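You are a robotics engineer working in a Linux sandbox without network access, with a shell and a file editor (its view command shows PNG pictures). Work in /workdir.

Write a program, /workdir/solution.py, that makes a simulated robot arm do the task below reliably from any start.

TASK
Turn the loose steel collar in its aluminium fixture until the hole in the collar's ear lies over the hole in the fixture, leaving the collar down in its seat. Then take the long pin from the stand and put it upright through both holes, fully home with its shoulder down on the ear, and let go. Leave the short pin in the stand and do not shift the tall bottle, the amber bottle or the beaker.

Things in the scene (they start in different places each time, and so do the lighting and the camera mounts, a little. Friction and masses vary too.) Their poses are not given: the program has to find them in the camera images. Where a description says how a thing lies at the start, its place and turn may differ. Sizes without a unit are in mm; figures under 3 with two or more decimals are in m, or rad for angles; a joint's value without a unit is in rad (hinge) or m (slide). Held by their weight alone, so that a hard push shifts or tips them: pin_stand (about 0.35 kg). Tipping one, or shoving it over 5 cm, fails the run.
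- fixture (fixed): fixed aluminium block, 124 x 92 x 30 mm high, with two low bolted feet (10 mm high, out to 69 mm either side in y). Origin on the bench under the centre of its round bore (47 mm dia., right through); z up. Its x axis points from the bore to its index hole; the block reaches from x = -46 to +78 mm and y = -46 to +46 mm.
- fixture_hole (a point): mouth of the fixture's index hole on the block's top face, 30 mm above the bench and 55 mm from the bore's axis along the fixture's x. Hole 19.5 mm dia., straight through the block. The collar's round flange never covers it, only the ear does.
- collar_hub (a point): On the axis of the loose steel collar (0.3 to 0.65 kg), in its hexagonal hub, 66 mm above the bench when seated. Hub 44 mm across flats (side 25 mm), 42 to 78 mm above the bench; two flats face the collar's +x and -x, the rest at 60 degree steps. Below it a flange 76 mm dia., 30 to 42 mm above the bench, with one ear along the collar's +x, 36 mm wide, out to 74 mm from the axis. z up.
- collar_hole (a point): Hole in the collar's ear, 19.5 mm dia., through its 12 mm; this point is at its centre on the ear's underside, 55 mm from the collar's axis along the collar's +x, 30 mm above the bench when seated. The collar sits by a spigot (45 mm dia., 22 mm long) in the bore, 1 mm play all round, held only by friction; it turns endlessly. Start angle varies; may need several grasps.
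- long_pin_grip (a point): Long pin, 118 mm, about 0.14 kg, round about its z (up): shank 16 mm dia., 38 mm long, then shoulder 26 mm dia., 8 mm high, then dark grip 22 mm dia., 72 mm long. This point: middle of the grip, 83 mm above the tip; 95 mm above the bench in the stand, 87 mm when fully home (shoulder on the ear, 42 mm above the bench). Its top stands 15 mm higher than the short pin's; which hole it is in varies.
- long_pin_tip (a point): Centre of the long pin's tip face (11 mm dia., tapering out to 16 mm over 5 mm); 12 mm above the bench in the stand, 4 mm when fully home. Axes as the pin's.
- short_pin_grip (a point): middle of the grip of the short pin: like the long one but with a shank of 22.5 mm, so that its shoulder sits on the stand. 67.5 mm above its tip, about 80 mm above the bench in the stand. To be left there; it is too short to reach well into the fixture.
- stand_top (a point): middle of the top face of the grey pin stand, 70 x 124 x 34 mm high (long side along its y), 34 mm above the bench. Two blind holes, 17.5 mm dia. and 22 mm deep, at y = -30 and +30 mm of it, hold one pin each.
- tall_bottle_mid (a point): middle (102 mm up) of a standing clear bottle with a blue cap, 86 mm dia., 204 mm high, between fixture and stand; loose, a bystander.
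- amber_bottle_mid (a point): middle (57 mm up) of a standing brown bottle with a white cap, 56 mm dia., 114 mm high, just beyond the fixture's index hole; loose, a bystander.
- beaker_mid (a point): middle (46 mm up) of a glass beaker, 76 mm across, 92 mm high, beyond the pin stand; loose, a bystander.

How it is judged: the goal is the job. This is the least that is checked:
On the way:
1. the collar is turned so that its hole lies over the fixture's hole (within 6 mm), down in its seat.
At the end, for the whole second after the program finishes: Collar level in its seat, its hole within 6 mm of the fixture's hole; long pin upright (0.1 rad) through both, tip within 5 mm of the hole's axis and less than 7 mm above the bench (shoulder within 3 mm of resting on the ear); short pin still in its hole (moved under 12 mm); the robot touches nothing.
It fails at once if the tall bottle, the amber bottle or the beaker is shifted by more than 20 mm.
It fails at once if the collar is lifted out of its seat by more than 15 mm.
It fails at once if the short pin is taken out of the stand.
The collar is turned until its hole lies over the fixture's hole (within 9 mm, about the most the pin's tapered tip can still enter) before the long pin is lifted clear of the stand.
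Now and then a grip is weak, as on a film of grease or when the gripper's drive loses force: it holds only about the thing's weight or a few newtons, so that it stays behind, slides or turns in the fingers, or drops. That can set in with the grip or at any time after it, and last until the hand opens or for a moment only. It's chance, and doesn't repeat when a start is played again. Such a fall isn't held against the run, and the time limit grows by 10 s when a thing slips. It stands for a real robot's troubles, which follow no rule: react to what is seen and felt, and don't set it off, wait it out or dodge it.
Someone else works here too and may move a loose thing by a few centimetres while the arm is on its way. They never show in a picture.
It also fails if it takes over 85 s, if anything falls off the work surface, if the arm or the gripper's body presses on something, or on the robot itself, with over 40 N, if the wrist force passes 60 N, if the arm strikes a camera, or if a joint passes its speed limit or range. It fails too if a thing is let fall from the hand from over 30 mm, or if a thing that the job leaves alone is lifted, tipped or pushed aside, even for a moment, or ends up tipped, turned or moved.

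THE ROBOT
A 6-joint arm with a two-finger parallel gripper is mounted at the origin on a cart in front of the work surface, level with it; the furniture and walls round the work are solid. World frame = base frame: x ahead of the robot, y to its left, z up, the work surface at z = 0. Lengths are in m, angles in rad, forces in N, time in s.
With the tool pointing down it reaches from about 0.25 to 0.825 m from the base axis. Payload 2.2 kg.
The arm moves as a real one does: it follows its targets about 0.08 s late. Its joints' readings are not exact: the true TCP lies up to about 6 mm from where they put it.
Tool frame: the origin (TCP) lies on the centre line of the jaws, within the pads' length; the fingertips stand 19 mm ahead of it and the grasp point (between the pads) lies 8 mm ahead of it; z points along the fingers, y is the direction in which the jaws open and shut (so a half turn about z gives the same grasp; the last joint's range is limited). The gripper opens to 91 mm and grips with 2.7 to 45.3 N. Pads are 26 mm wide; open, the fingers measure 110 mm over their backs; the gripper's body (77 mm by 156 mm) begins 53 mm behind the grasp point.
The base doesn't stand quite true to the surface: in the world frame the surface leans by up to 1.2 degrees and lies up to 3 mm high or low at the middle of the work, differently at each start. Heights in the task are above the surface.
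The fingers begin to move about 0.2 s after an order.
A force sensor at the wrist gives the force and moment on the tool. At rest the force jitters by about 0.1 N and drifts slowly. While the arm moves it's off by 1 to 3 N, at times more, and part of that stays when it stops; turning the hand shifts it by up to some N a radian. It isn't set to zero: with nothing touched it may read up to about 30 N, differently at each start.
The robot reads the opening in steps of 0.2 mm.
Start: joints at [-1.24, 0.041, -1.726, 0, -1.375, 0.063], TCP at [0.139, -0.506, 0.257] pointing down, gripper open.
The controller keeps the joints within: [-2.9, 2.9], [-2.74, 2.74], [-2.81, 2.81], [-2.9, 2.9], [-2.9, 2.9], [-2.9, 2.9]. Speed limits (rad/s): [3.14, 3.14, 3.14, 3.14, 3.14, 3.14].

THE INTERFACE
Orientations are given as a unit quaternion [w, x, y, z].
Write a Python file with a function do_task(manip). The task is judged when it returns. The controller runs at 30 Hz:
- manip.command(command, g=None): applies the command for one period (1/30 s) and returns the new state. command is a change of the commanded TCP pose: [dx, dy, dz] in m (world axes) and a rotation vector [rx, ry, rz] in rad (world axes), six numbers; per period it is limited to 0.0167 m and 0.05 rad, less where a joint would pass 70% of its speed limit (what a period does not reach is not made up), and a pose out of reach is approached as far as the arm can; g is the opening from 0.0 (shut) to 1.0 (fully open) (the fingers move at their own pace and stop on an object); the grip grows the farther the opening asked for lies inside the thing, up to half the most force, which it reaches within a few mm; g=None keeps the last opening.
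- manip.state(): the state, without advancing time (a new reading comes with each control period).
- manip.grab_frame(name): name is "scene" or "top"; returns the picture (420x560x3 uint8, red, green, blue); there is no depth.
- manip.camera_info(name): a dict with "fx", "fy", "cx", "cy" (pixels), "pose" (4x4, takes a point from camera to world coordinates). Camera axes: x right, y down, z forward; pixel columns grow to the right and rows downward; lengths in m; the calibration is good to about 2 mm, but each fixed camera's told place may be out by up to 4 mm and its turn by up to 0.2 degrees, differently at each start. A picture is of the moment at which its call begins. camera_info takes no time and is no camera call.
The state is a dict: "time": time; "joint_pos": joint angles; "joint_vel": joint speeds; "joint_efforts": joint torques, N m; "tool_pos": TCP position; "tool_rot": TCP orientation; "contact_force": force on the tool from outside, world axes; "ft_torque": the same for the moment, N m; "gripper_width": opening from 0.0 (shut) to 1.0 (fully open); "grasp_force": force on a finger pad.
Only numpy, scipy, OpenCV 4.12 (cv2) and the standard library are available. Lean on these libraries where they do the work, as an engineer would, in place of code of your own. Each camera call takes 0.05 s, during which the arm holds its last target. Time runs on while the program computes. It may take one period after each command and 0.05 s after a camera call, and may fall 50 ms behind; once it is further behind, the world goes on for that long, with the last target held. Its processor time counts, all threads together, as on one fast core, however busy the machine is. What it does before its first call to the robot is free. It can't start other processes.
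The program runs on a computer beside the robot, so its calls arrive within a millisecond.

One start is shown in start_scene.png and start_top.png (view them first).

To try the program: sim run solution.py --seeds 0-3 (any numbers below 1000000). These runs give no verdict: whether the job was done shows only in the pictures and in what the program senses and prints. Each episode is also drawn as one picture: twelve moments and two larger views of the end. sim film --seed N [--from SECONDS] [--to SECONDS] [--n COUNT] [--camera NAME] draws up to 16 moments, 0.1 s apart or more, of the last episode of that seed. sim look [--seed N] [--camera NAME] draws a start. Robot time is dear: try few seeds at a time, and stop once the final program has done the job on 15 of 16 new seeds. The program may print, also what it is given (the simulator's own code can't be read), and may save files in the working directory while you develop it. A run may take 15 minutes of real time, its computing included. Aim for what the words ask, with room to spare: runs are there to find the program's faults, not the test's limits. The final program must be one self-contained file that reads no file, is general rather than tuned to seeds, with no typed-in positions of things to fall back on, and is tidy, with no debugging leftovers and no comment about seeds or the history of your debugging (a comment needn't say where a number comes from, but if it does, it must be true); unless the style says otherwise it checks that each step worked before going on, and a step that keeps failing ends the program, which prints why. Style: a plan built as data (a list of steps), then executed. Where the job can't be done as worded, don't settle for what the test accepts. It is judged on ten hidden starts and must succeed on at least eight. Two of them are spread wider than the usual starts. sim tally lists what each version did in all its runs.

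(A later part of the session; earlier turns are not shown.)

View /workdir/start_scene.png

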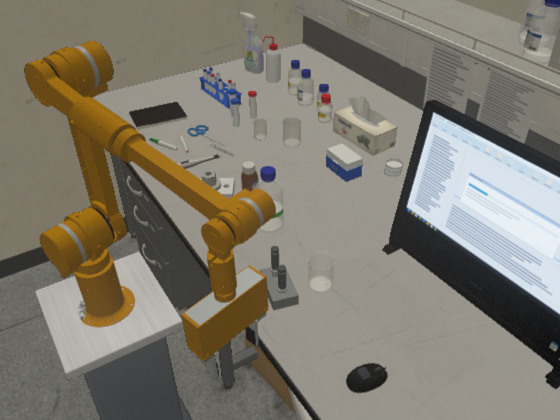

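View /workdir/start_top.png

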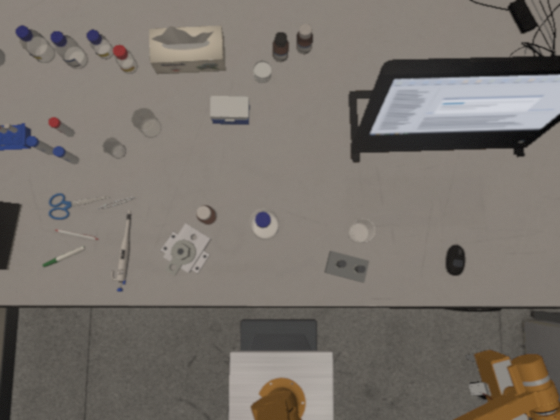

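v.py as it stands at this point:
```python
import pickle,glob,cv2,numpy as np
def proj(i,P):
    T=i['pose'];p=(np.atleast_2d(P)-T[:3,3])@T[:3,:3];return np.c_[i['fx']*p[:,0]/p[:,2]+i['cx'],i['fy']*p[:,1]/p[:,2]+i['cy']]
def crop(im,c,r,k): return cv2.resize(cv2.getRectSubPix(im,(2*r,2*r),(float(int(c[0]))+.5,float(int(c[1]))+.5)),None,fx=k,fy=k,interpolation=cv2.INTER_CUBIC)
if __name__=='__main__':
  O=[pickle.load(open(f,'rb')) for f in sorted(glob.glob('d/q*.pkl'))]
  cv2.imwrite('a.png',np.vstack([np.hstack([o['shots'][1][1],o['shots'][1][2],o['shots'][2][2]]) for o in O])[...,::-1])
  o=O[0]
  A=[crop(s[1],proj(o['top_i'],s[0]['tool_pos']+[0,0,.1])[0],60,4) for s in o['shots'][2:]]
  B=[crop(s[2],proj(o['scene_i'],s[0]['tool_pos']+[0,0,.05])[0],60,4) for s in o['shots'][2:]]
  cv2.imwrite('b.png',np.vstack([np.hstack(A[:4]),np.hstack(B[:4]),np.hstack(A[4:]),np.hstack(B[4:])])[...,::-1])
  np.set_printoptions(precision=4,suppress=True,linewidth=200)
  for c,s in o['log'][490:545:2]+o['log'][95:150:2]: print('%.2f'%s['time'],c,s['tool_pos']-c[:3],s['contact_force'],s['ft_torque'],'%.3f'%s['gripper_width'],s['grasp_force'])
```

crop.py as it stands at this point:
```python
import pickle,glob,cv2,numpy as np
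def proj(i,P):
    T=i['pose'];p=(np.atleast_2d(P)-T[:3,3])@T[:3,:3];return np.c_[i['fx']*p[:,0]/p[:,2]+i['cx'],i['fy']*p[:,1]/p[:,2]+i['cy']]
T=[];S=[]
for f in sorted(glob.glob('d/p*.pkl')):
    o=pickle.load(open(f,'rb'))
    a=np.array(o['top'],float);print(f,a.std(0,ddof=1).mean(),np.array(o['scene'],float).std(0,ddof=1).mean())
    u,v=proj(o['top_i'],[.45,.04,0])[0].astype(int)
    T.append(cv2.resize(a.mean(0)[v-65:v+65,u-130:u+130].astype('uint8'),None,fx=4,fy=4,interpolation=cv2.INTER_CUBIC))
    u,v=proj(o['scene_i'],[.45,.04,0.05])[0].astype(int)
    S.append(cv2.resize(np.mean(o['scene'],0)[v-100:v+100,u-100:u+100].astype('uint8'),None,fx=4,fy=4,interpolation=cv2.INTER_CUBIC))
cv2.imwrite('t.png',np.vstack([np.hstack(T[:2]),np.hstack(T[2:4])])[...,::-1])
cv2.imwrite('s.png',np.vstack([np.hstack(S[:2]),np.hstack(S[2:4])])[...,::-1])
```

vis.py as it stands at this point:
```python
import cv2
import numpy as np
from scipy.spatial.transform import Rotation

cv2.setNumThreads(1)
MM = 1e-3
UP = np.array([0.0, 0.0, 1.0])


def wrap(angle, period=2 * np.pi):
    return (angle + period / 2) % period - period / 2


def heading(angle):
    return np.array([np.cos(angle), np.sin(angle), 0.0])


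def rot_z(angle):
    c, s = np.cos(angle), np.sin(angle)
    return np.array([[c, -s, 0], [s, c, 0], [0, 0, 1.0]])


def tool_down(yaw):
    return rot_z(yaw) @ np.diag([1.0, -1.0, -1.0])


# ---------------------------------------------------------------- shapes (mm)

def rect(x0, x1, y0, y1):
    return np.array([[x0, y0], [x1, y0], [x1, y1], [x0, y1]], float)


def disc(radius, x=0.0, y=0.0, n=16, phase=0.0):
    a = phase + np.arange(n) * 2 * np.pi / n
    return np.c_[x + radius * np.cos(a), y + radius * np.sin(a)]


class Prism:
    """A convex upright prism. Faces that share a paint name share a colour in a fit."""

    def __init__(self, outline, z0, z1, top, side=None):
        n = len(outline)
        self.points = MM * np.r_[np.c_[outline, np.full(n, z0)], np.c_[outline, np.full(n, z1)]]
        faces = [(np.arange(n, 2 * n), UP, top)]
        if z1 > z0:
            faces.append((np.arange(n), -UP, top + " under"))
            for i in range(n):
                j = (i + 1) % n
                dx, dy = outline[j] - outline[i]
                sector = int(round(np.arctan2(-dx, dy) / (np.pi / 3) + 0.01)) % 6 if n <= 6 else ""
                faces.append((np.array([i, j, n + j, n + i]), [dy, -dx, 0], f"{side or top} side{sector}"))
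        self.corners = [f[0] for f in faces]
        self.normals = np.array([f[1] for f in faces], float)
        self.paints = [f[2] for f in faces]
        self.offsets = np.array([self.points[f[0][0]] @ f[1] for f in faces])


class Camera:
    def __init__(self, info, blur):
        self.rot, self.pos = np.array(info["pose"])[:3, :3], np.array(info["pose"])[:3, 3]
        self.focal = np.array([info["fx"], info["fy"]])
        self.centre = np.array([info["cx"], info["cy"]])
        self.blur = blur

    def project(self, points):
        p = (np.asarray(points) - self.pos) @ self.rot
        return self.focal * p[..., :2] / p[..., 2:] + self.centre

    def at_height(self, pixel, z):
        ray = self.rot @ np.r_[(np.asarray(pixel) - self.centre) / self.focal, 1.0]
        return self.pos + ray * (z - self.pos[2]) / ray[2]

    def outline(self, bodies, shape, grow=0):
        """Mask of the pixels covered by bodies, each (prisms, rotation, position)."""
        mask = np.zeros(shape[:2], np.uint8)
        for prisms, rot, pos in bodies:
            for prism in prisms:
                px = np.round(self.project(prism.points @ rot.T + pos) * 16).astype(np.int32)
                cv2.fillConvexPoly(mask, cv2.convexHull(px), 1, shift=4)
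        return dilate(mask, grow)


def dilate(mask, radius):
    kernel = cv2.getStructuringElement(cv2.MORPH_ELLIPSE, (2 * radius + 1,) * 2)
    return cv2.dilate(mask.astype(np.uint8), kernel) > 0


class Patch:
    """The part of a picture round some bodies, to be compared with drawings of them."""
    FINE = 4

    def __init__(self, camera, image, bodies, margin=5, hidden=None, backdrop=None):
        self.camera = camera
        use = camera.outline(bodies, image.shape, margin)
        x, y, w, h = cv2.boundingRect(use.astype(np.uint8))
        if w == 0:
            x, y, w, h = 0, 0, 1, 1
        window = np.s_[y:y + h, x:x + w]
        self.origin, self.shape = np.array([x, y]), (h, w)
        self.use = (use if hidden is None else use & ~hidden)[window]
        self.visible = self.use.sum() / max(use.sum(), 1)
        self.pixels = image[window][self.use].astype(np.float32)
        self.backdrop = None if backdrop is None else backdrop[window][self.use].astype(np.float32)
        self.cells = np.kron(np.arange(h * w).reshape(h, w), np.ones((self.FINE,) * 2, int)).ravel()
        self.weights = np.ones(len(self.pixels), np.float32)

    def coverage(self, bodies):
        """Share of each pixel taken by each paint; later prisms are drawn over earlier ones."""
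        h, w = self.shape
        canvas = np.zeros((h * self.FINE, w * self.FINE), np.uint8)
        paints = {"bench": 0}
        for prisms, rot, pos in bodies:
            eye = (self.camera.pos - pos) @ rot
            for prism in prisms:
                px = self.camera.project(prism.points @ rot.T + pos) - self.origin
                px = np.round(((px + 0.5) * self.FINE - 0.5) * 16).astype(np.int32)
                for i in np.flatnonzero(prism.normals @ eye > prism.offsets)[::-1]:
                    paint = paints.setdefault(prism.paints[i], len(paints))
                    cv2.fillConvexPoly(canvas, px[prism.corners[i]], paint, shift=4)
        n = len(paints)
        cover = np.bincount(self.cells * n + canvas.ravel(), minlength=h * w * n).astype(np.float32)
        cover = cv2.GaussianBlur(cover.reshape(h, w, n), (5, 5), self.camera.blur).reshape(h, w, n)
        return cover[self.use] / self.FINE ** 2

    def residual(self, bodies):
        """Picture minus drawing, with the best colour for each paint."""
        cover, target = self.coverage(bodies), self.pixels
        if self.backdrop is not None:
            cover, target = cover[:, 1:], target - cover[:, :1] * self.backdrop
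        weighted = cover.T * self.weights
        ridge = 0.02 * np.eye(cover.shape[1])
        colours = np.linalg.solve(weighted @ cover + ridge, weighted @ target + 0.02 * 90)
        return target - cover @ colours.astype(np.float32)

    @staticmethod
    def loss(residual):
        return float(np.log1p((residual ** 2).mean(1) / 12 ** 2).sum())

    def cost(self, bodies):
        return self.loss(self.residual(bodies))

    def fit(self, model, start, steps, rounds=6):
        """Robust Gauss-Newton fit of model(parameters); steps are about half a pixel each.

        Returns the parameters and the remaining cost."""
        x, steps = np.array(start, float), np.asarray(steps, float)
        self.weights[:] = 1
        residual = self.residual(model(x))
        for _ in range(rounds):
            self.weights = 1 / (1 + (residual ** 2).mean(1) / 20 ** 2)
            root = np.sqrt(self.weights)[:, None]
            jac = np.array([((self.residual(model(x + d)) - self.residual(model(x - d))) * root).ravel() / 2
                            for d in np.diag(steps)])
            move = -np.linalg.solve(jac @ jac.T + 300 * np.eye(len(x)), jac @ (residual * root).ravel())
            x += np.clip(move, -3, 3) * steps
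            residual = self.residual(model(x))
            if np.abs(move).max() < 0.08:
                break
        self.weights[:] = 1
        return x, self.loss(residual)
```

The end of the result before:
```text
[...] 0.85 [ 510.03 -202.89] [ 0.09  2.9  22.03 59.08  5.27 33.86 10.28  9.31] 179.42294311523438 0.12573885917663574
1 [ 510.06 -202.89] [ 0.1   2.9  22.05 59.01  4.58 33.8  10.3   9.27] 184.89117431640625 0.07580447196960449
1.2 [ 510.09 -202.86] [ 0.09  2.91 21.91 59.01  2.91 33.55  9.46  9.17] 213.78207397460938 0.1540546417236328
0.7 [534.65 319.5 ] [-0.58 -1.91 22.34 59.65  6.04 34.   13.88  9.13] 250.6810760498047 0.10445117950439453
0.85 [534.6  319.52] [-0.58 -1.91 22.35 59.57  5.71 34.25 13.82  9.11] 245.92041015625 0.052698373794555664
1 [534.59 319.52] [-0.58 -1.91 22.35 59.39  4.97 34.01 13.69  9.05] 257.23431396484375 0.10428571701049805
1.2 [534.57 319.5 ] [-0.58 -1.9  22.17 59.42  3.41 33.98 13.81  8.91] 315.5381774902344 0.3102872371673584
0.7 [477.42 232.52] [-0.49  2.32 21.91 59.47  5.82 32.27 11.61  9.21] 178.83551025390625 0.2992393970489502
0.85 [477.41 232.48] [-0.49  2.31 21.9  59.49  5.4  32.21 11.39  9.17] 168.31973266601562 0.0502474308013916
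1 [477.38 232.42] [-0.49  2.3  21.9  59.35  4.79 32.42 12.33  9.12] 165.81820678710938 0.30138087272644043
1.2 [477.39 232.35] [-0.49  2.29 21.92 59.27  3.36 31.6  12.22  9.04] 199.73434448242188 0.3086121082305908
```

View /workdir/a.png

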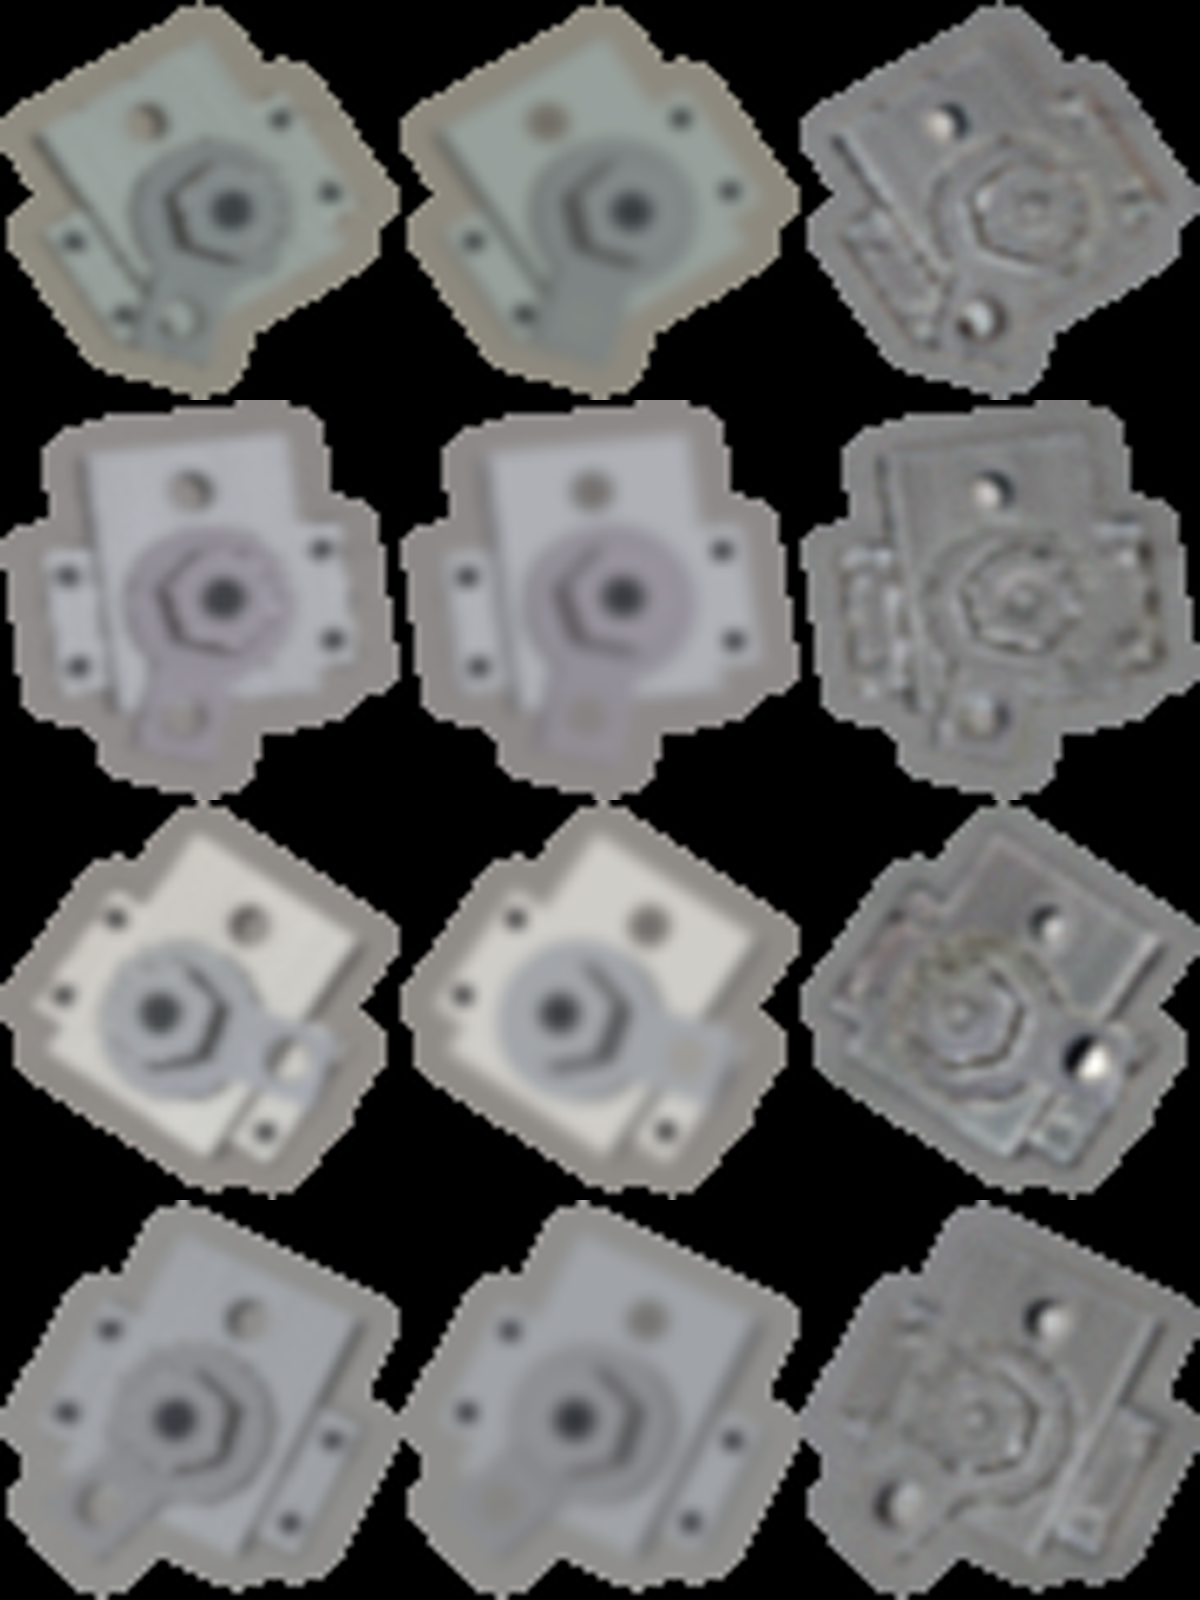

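```bash
cd /workdir; python3 - <<'E'
s=open('vis.py').read()
s=s.replace('''    def __init__(self, outline, z0, z1, top, side=None):
        n = len(outline)
        self.points = MM * np.r_[np.c_[outline, np.full(n, z0)], np.c_[outline, np.full(n, z1)]]
''','''    def __init__(self, outline, z0, z1, top, side=None, hole=None):
        n = len(outline)
        self.points = MM * np.r_[np.c_[outline, np.full(n, z0)], np.c_[outline, np.full(n, z1)]]
        self.hole = None if hole is None else [MM * np.c_[hole, np.full(len(hole), z)] for z in (z0, z1)]
        self.wall = top + " wall"
''')
a=s.index("        for prisms, rot, pos in bodies:\n            eye");b=s.index("        n = len(paints)")
s=s[:a]+'''
        def to_canvas(points):
            px = self.camera.project(points @ rot.T + pos) - self.origin
            return np.round(((px + 0.5) * self.FINE - 0.5) * 16).astype(np.int32)

        for prisms, rot, pos in bodies:
            eye = (self.camera.pos - pos) @ rot
            for prism in prisms:
                px = to_canvas(prism.points)
                behind = canvas.copy() if prism.hole else None
                for i in np.flatnonzero(prism.normals @ eye > prism.offsets)[::-1]:
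                    paint = paints.setdefault(prism.paints[i], len(paints))
                    cv2.fillConvexPoly(canvas, px[prism.corners[i]], paint, shift=4)
                if prism.hole:
                    lower, upper = (cv2.fillConvexPoly(np.zeros_like(canvas), to_canvas(rim), 1, shift=4)
                                    for rim in prism.hole)
                    canvas[upper > 0] = paints.setdefault(prism.wall, len(paints))
                    cv2.copyTo(behind, lower & upper, canvas)
'''+s[b:]
open('vis.py','w').write(s)
E
cat > t2.py <<'E'
from vis import *
import pickle,glob,time
np.set_printoptions(precision=2,suppress=True,linewidth=200)
def hand(b,w):
    hx,hy,top,px,py,fw=b
    return [Prism(rect(-13,13,s*(w+4.7)-4.7,s*(w+4.7)+4.7),-19-fw,45,'finger%d'%s) for s in(-1,1)]+[Prism(rect(-hx,hx,-hy,hy),45,top,'body'),Prism(rect(-px,px,-py,py),top,top,'plate')]
V=[]
for f in sorted(glob.glob('d/q*.pkl')):
    o=pickle.load(open(f,'rb'));cam=Camera(o['scene_i'],.6)
    for k,(s,t,im) in enumerate(o['shots']):
        if k<1: continue
        R=Rotation.from_quat(s['tool_rot'],scalar_first=True).as_matrix()@np.diag([1,-1,-1]);P=s['tool_pos'];w=s['gripper_width']*45.5
        bg=o['shots'][1 if k>3 else 5][2]
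        def model(x): return [(hand(x[3:],w),R@rot_z(x[2]),P+cam.rot[:,:2]@x[:2])]
        x=np.r_[0,0,0,21,78,135,19,72,0]
        hid=cam.outline([([Prism(disc(23),130,260,'a'),Prism(rect(-70,-18,-18,18),20,70,'a')],R,P)],im.shape,2)
        p=Patch(cam,im,model(x),5,hid,bg)
        x,c=p.fit(model,x,[.0012,.0012,.025,1.2,1.2,1.5,1.5,1.5,1.5],15)
        print(k,x[:3]*1000,x[3:],c)
        r=p.residual(model(x));a=np.zeros(p.shape+(3,));a[p.use]=p.pixels;b=a*0;b[p.use]=p.pixels-r;c=a*0;c[p.use]=128+2*r
        V.append(cv2.resize(np.hstack([a,b,c]).clip(0,255).astype('uint8'),(900,300),interpolation=cv2.INTER_CUBIC))
cv2.imwrite('a.png',np.hstack([np.vstack(V[:5]),np.vstack(V[5:10])])[...,::-1])
E
OMP_NUM_THREADS=1 python3 t2.py
```

View /workdir/a.png

```text
1 [-6.46 -8.61 -7.36] [ 20.78  78.49 137.2   20.03  73.44  15.94] 1033.22802734375
2 [ -6.5  -10.78 -16.08] [ 16.21  83.05 136.57  21.24  74.44  16.96] 1735.8359375
3 [ -6.79 -10.96 -37.41] [ 17.41  79.58 134.47  19.85  68.86  17.77] 1748.9884033203125
4 [ -5.41 -12.56 -10.81] [ 21.3   79.03 134.56  19.84  73.63  18.45] 719.6995849609375
5 [ -5.27  -6.97 -34.49] [  9.76  79.89 122.16   8.87  80.25  10.94] 2964.8779296875
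6 [ -5.85  -2.25 -30.13] [ 21.74  65.13 135.45  20.22  60.25   6.38] 361.9700012207031
7 [ -8.18 -10.97  11.98] [ 20.87  75.04 131.76  19.53  69.75  17.95] 194.64395141601562
8 [ -6.99 -13.16 -21.92] [ 21.49  78.11 131.72  20.06  73.07  21.41] 787.5165405273438
9 [ -6.88 -11.91 -27.49] [ 21.44  78.   133.2   20.08  73.13  18.3 ] 1184.5482177734375
1 [ -7.22  -8.61 -11.57] [ 21.23  78.79 136.34  19.69  73.01  17.71] 810.92431640625
2 [ -6.71 -10.05 -18.64] [ 17.76  82.02 135.7   19.61  73.74  17.74] 1772.046142578125
3 [-5.32 -9.91  6.64] [ 13.78  88.61 115.77  12.52  68.92  18.53] 2294.63232421875
4 [ -5.67 -10.94 -14.63] [ 21.44  80.93 136.02  20.08  75.38  18.68] 612.7327880859375
5 [ -5.63  -9.76 -27.91] [ 21.41  78.19 135.79  19.8   72.96  17.17] 1201.0579833984375
6 [ -7.61  -0.63 -15.07] [ 21.51  65.89 133.92  19.93  59.34   6.29] 318.419677734375
7 [ -7.74  -6.07 -13.12] [ 21.6   71.   131.67  20.06  64.73  13.43] 190.26425170898438
8 [ -7.68 -11.31 -23.18] [ 21.6   78.28 132.02  19.85  73.05  20.67] 594.905517578125
9 [ -7.58 -10.74 -27.22] [ 21.51  78.34 132.74  19.88  73.06  19.37] 897.8541259765625
```

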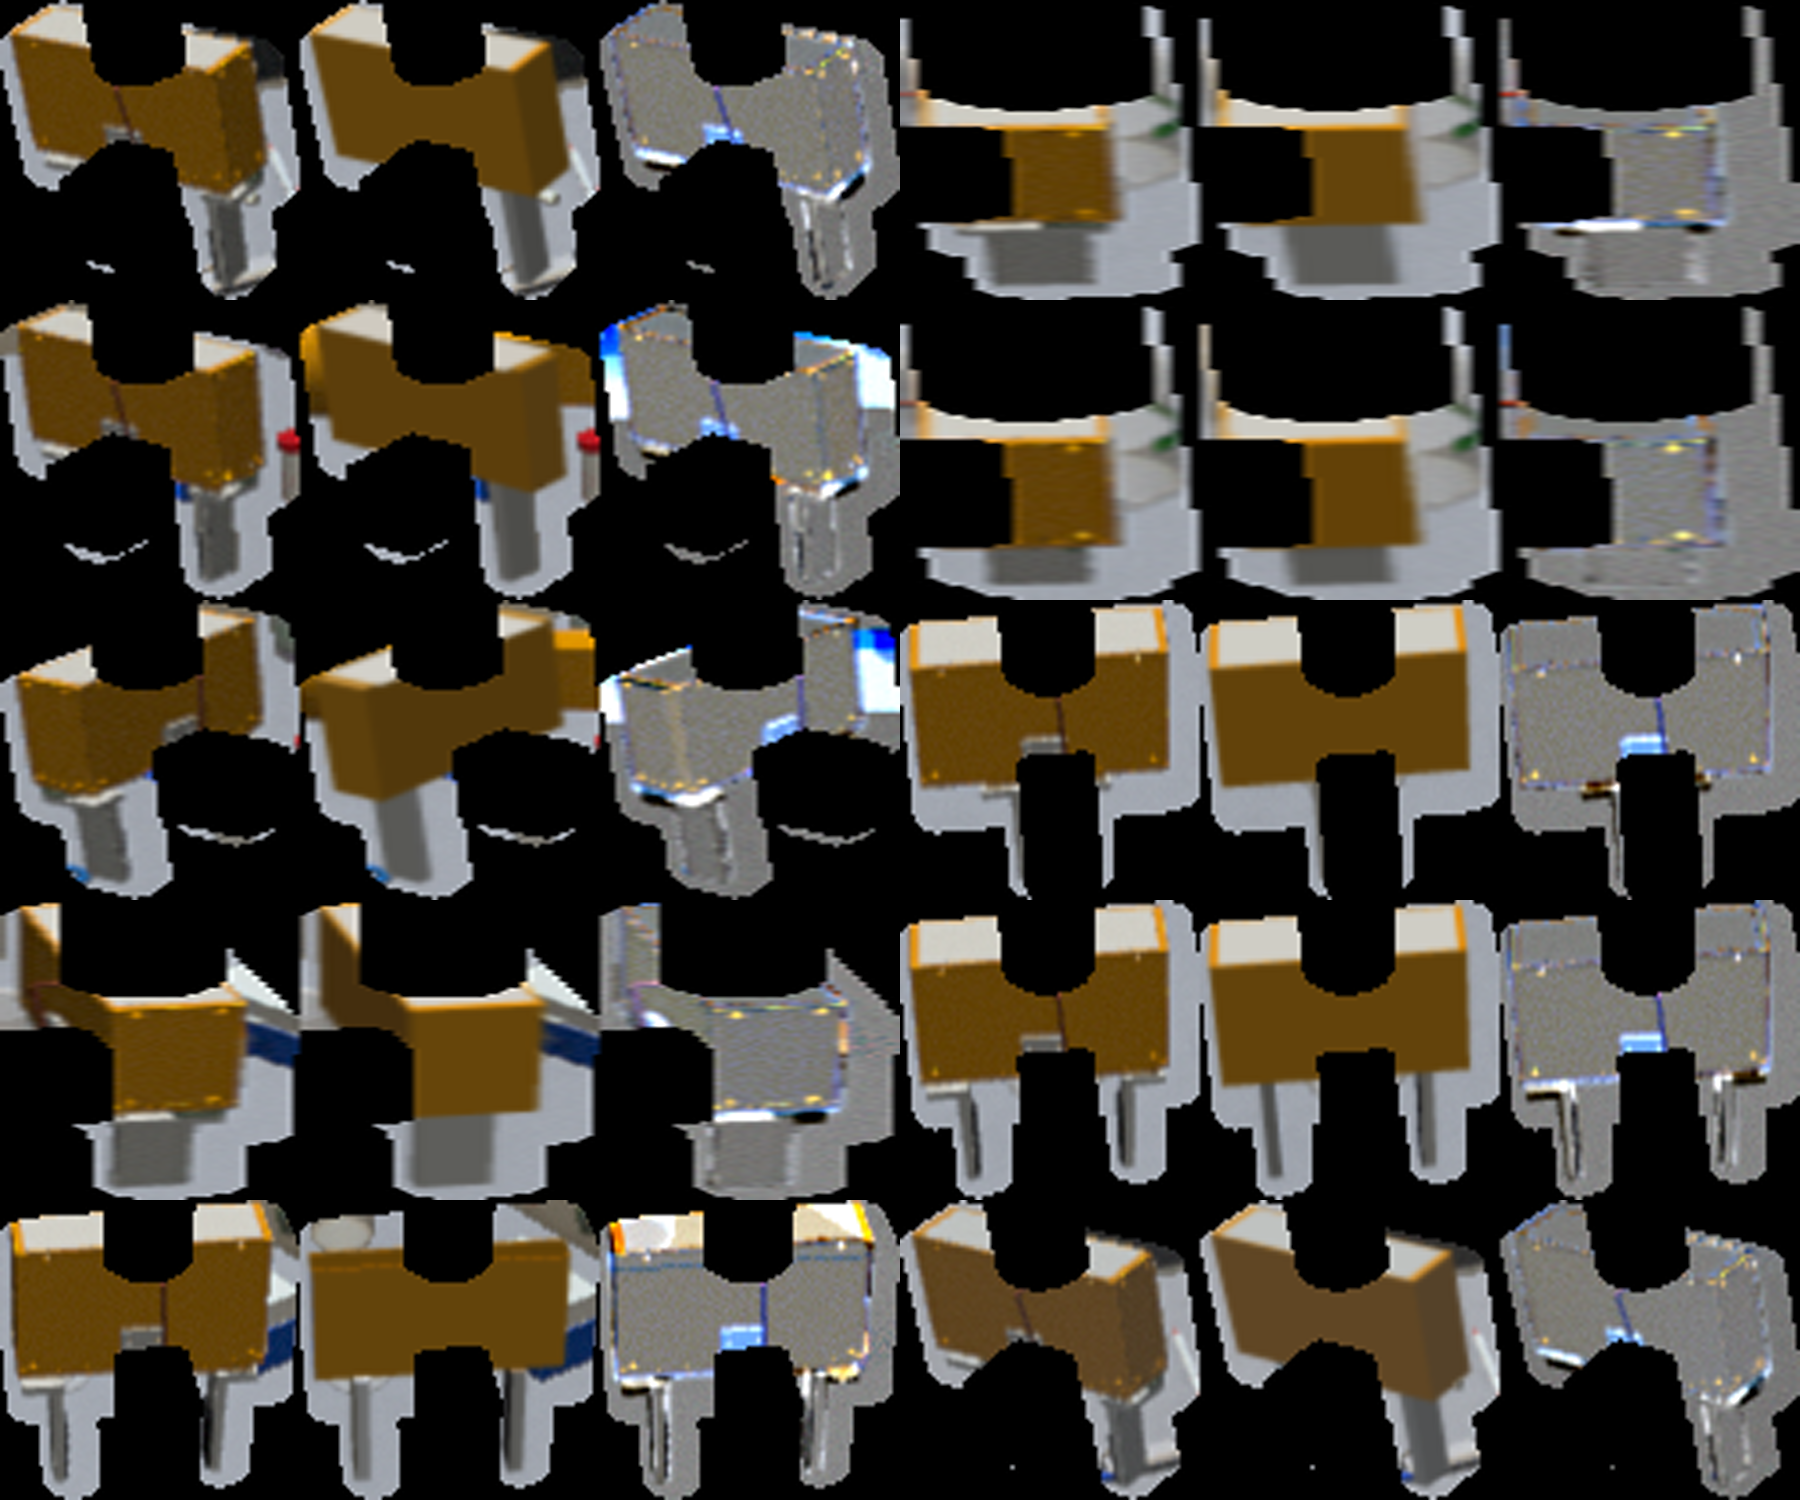

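```bash
cd /workdir; cat > t3.py <<'E'
from vis import *
import pickle,glob,time
from scipy.optimize import least_squares
np.set_printoptions(precision=2,suppress=True,linewidth=200)
O=[pickle.load(open(f,'rb')) for f in sorted(glob.glob('d/q*.pkl'))]
Q=np.array([s['joint_pos'] for c,s in O[0]['log']]);P=np.array([s['tool_pos'] for c,s in O[0]['log']])
def res(x):
    a,b,c,d,h,l,r0=x;t=Q[:,1]-Q[:,2];u=t-Q[:,4]
    r=r0+a*np.sin(Q[:,1])+b*np.sin(t)+c*np.cos(t)+l*np.sin(u);z=h+a*np.cos(Q[:,1])+b*np.cos(t)-c*np.sin(t)+l*np.cos(u)
    return np.r_[r*np.cos(Q[:,0])-d*np.sin(Q[:,0])-P[:,0],r*np.sin(Q[:,0])+d*np.cos(Q[:,0])-P[:,1],z-P[:,2]]
r=least_squares(res,[.4,.5,0,0,.2,.3,0]);print(r.x*1000,abs(r.fun).max())
def hand(z0=62):
    return [Prism(rect(-21.5,21.5,-78,78),z0,z0+88,'body'),Prism(rect(-20,20,-73,73),z0+88,z0+88,'plate')]
V=[]
for o in O:
  for name,idx,bl in(('top',1,.8),('scene',2,.55)):
    cam=Camera(o[name+'_i'],bl)
    for k,sh in enumerate(o['shots']):
        if k in(0,1,7,8): continue
        s=sh[0];im=sh[idx]
        R=Rotation.from_quat(s['tool_rot'],scalar_first=True).as_matrix()@np.diag([1,-1,-1]);P=s['tool_pos'];w=s['gripper_width']*45.5
        bg=o['shots'][1 if k>3 or idx==1 else 6][idx]
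        H=hand()
        def model(x): return [(H,R@rot_z(x[2]),P+cam.rot[:,:2]@x[:2])]
        x=np.r_[0,0,0.]
        hid=cam.outline([([Prism(disc(24),150,260,'a'),Prism(rect(-60,-22,-18,18),40,85,'a')],R,P),
          ([Prism(rect(-34,34,-25,122),270,320,'a'),Prism(rect(-250,0,14,52),270,320,'a'),Prism(rect(-55,0,40,110),280,310,'a')],rot_z(s['joint_pos'][0]),P)],im.shape,2)
        p=Patch(cam,im,model(x),5,hid,bg)
        x,c=p.fit(model,x,[.0012,.0012,.025],15)
        print(name,k,x[:3]*1000,c,p.visible)
        r=p.residual(model(x));a=im.copy();b=a.copy();sl=np.s_[p.origin[1]:p.origin[1]+p.shape[0],p.origin[0]:p.origin[0]+p.shape[1]];b[hid]//=2;b[sl][p.use]=(128+2*r).clip(0,255)
        from v import crop
        c=cam.project(P+[0,0,.15])
        if o is O[0]: V.append(np.hstack([crop(a,c,60,3),crop(b,c,60,3)]))
cv2.imwrite('a.png',np.hstack([np.vstack(V[:6]),np.vstack(V[6:12])])[...,::-1])
E
OMP_NUM_THREADS=1 python3 t3.py
```

View /workdir/a.png

```text
[391.53 517.78  -0.01 -32.86 248.96 281.72   0.09] 0.00016867057442973565
top 2 [  1.38   2.13 -10.91] 194.12875366210938 0.4185969556585043
top 3 [ 1.69  1.54 -9.94] 378.595947265625 0.564119170984456
top 4 [-2.45  3.75 -7.77] 68.26128387451172 0.18879736408566722
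top 5 [-9.52  7.17 70.08] 15.056930541992188 0.06562703053931124
top 6 [ -2.3    3.23 -17.48] 7.249475955963135 0.11080958842152872
top 9 [ -4.01   3.76 -29.92] 35.24118423461914 0.2362366474938373
scene 2 [ -4.71   2.46 -19.09] 535.5953369140625 0.7770294221907125
scene 3 [-4.81  2.17  0.81] 710.4998168945312 0.7649667405764967
scene 4 [ -5.26   0.88 -12.06] 768.2022705078125 0.6696428571428571
scene 5 [ -5.38   0.98 -32.65] 1191.424560546875 0.8159181858603823
scene 6 [ -4.73   0.78 -31.04] 485.9527282714844 0.5558751027115859
scene 9 [ -5.78   1.44 -28.55] 952.4494018554688 0.8065388397246804
top 2 [ -1.23   4.68 -11.78] 142.18753051757812 0.4084597998062641
top 3 [ -0.44   3.95 -13.42] 452.096923828125 0.576049766718507
top 4 [  6.26  -6.97 -61.94] 330.9008483886719 0.09887640449438202
top 5 [ -3.5   6.9 -24. ] 83.12973022460938 0.10914634146341463
top 6 [-0.88 -0.39 -3.29] 1.193756341934204 0.05305039787798409
top 9 [-5.69  7.4  -6.29] 53.013492584228516 0.24521805661820964
scene 2 [ -5.     3.16 -15.05] 462.3416442871094 0.7757042253521127
scene 3 [-5.13  3.   -9.02] 606.2593994140625 0.7620953073845035
scene 4 [ -5.78   1.86 -11.65] 603.5675048828125 0.6620093147039254
scene 5 [ -5.96   2.21 -30.72] 873.558837890625 0.8130356337392873
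scene 6 [ -6.29   2.45 -22.56] 434.6374816894531 0.5417710944026733
scene 9 [ -6.75   2.5  -31.48] 721.8535766601562 0.8044692737430168
```

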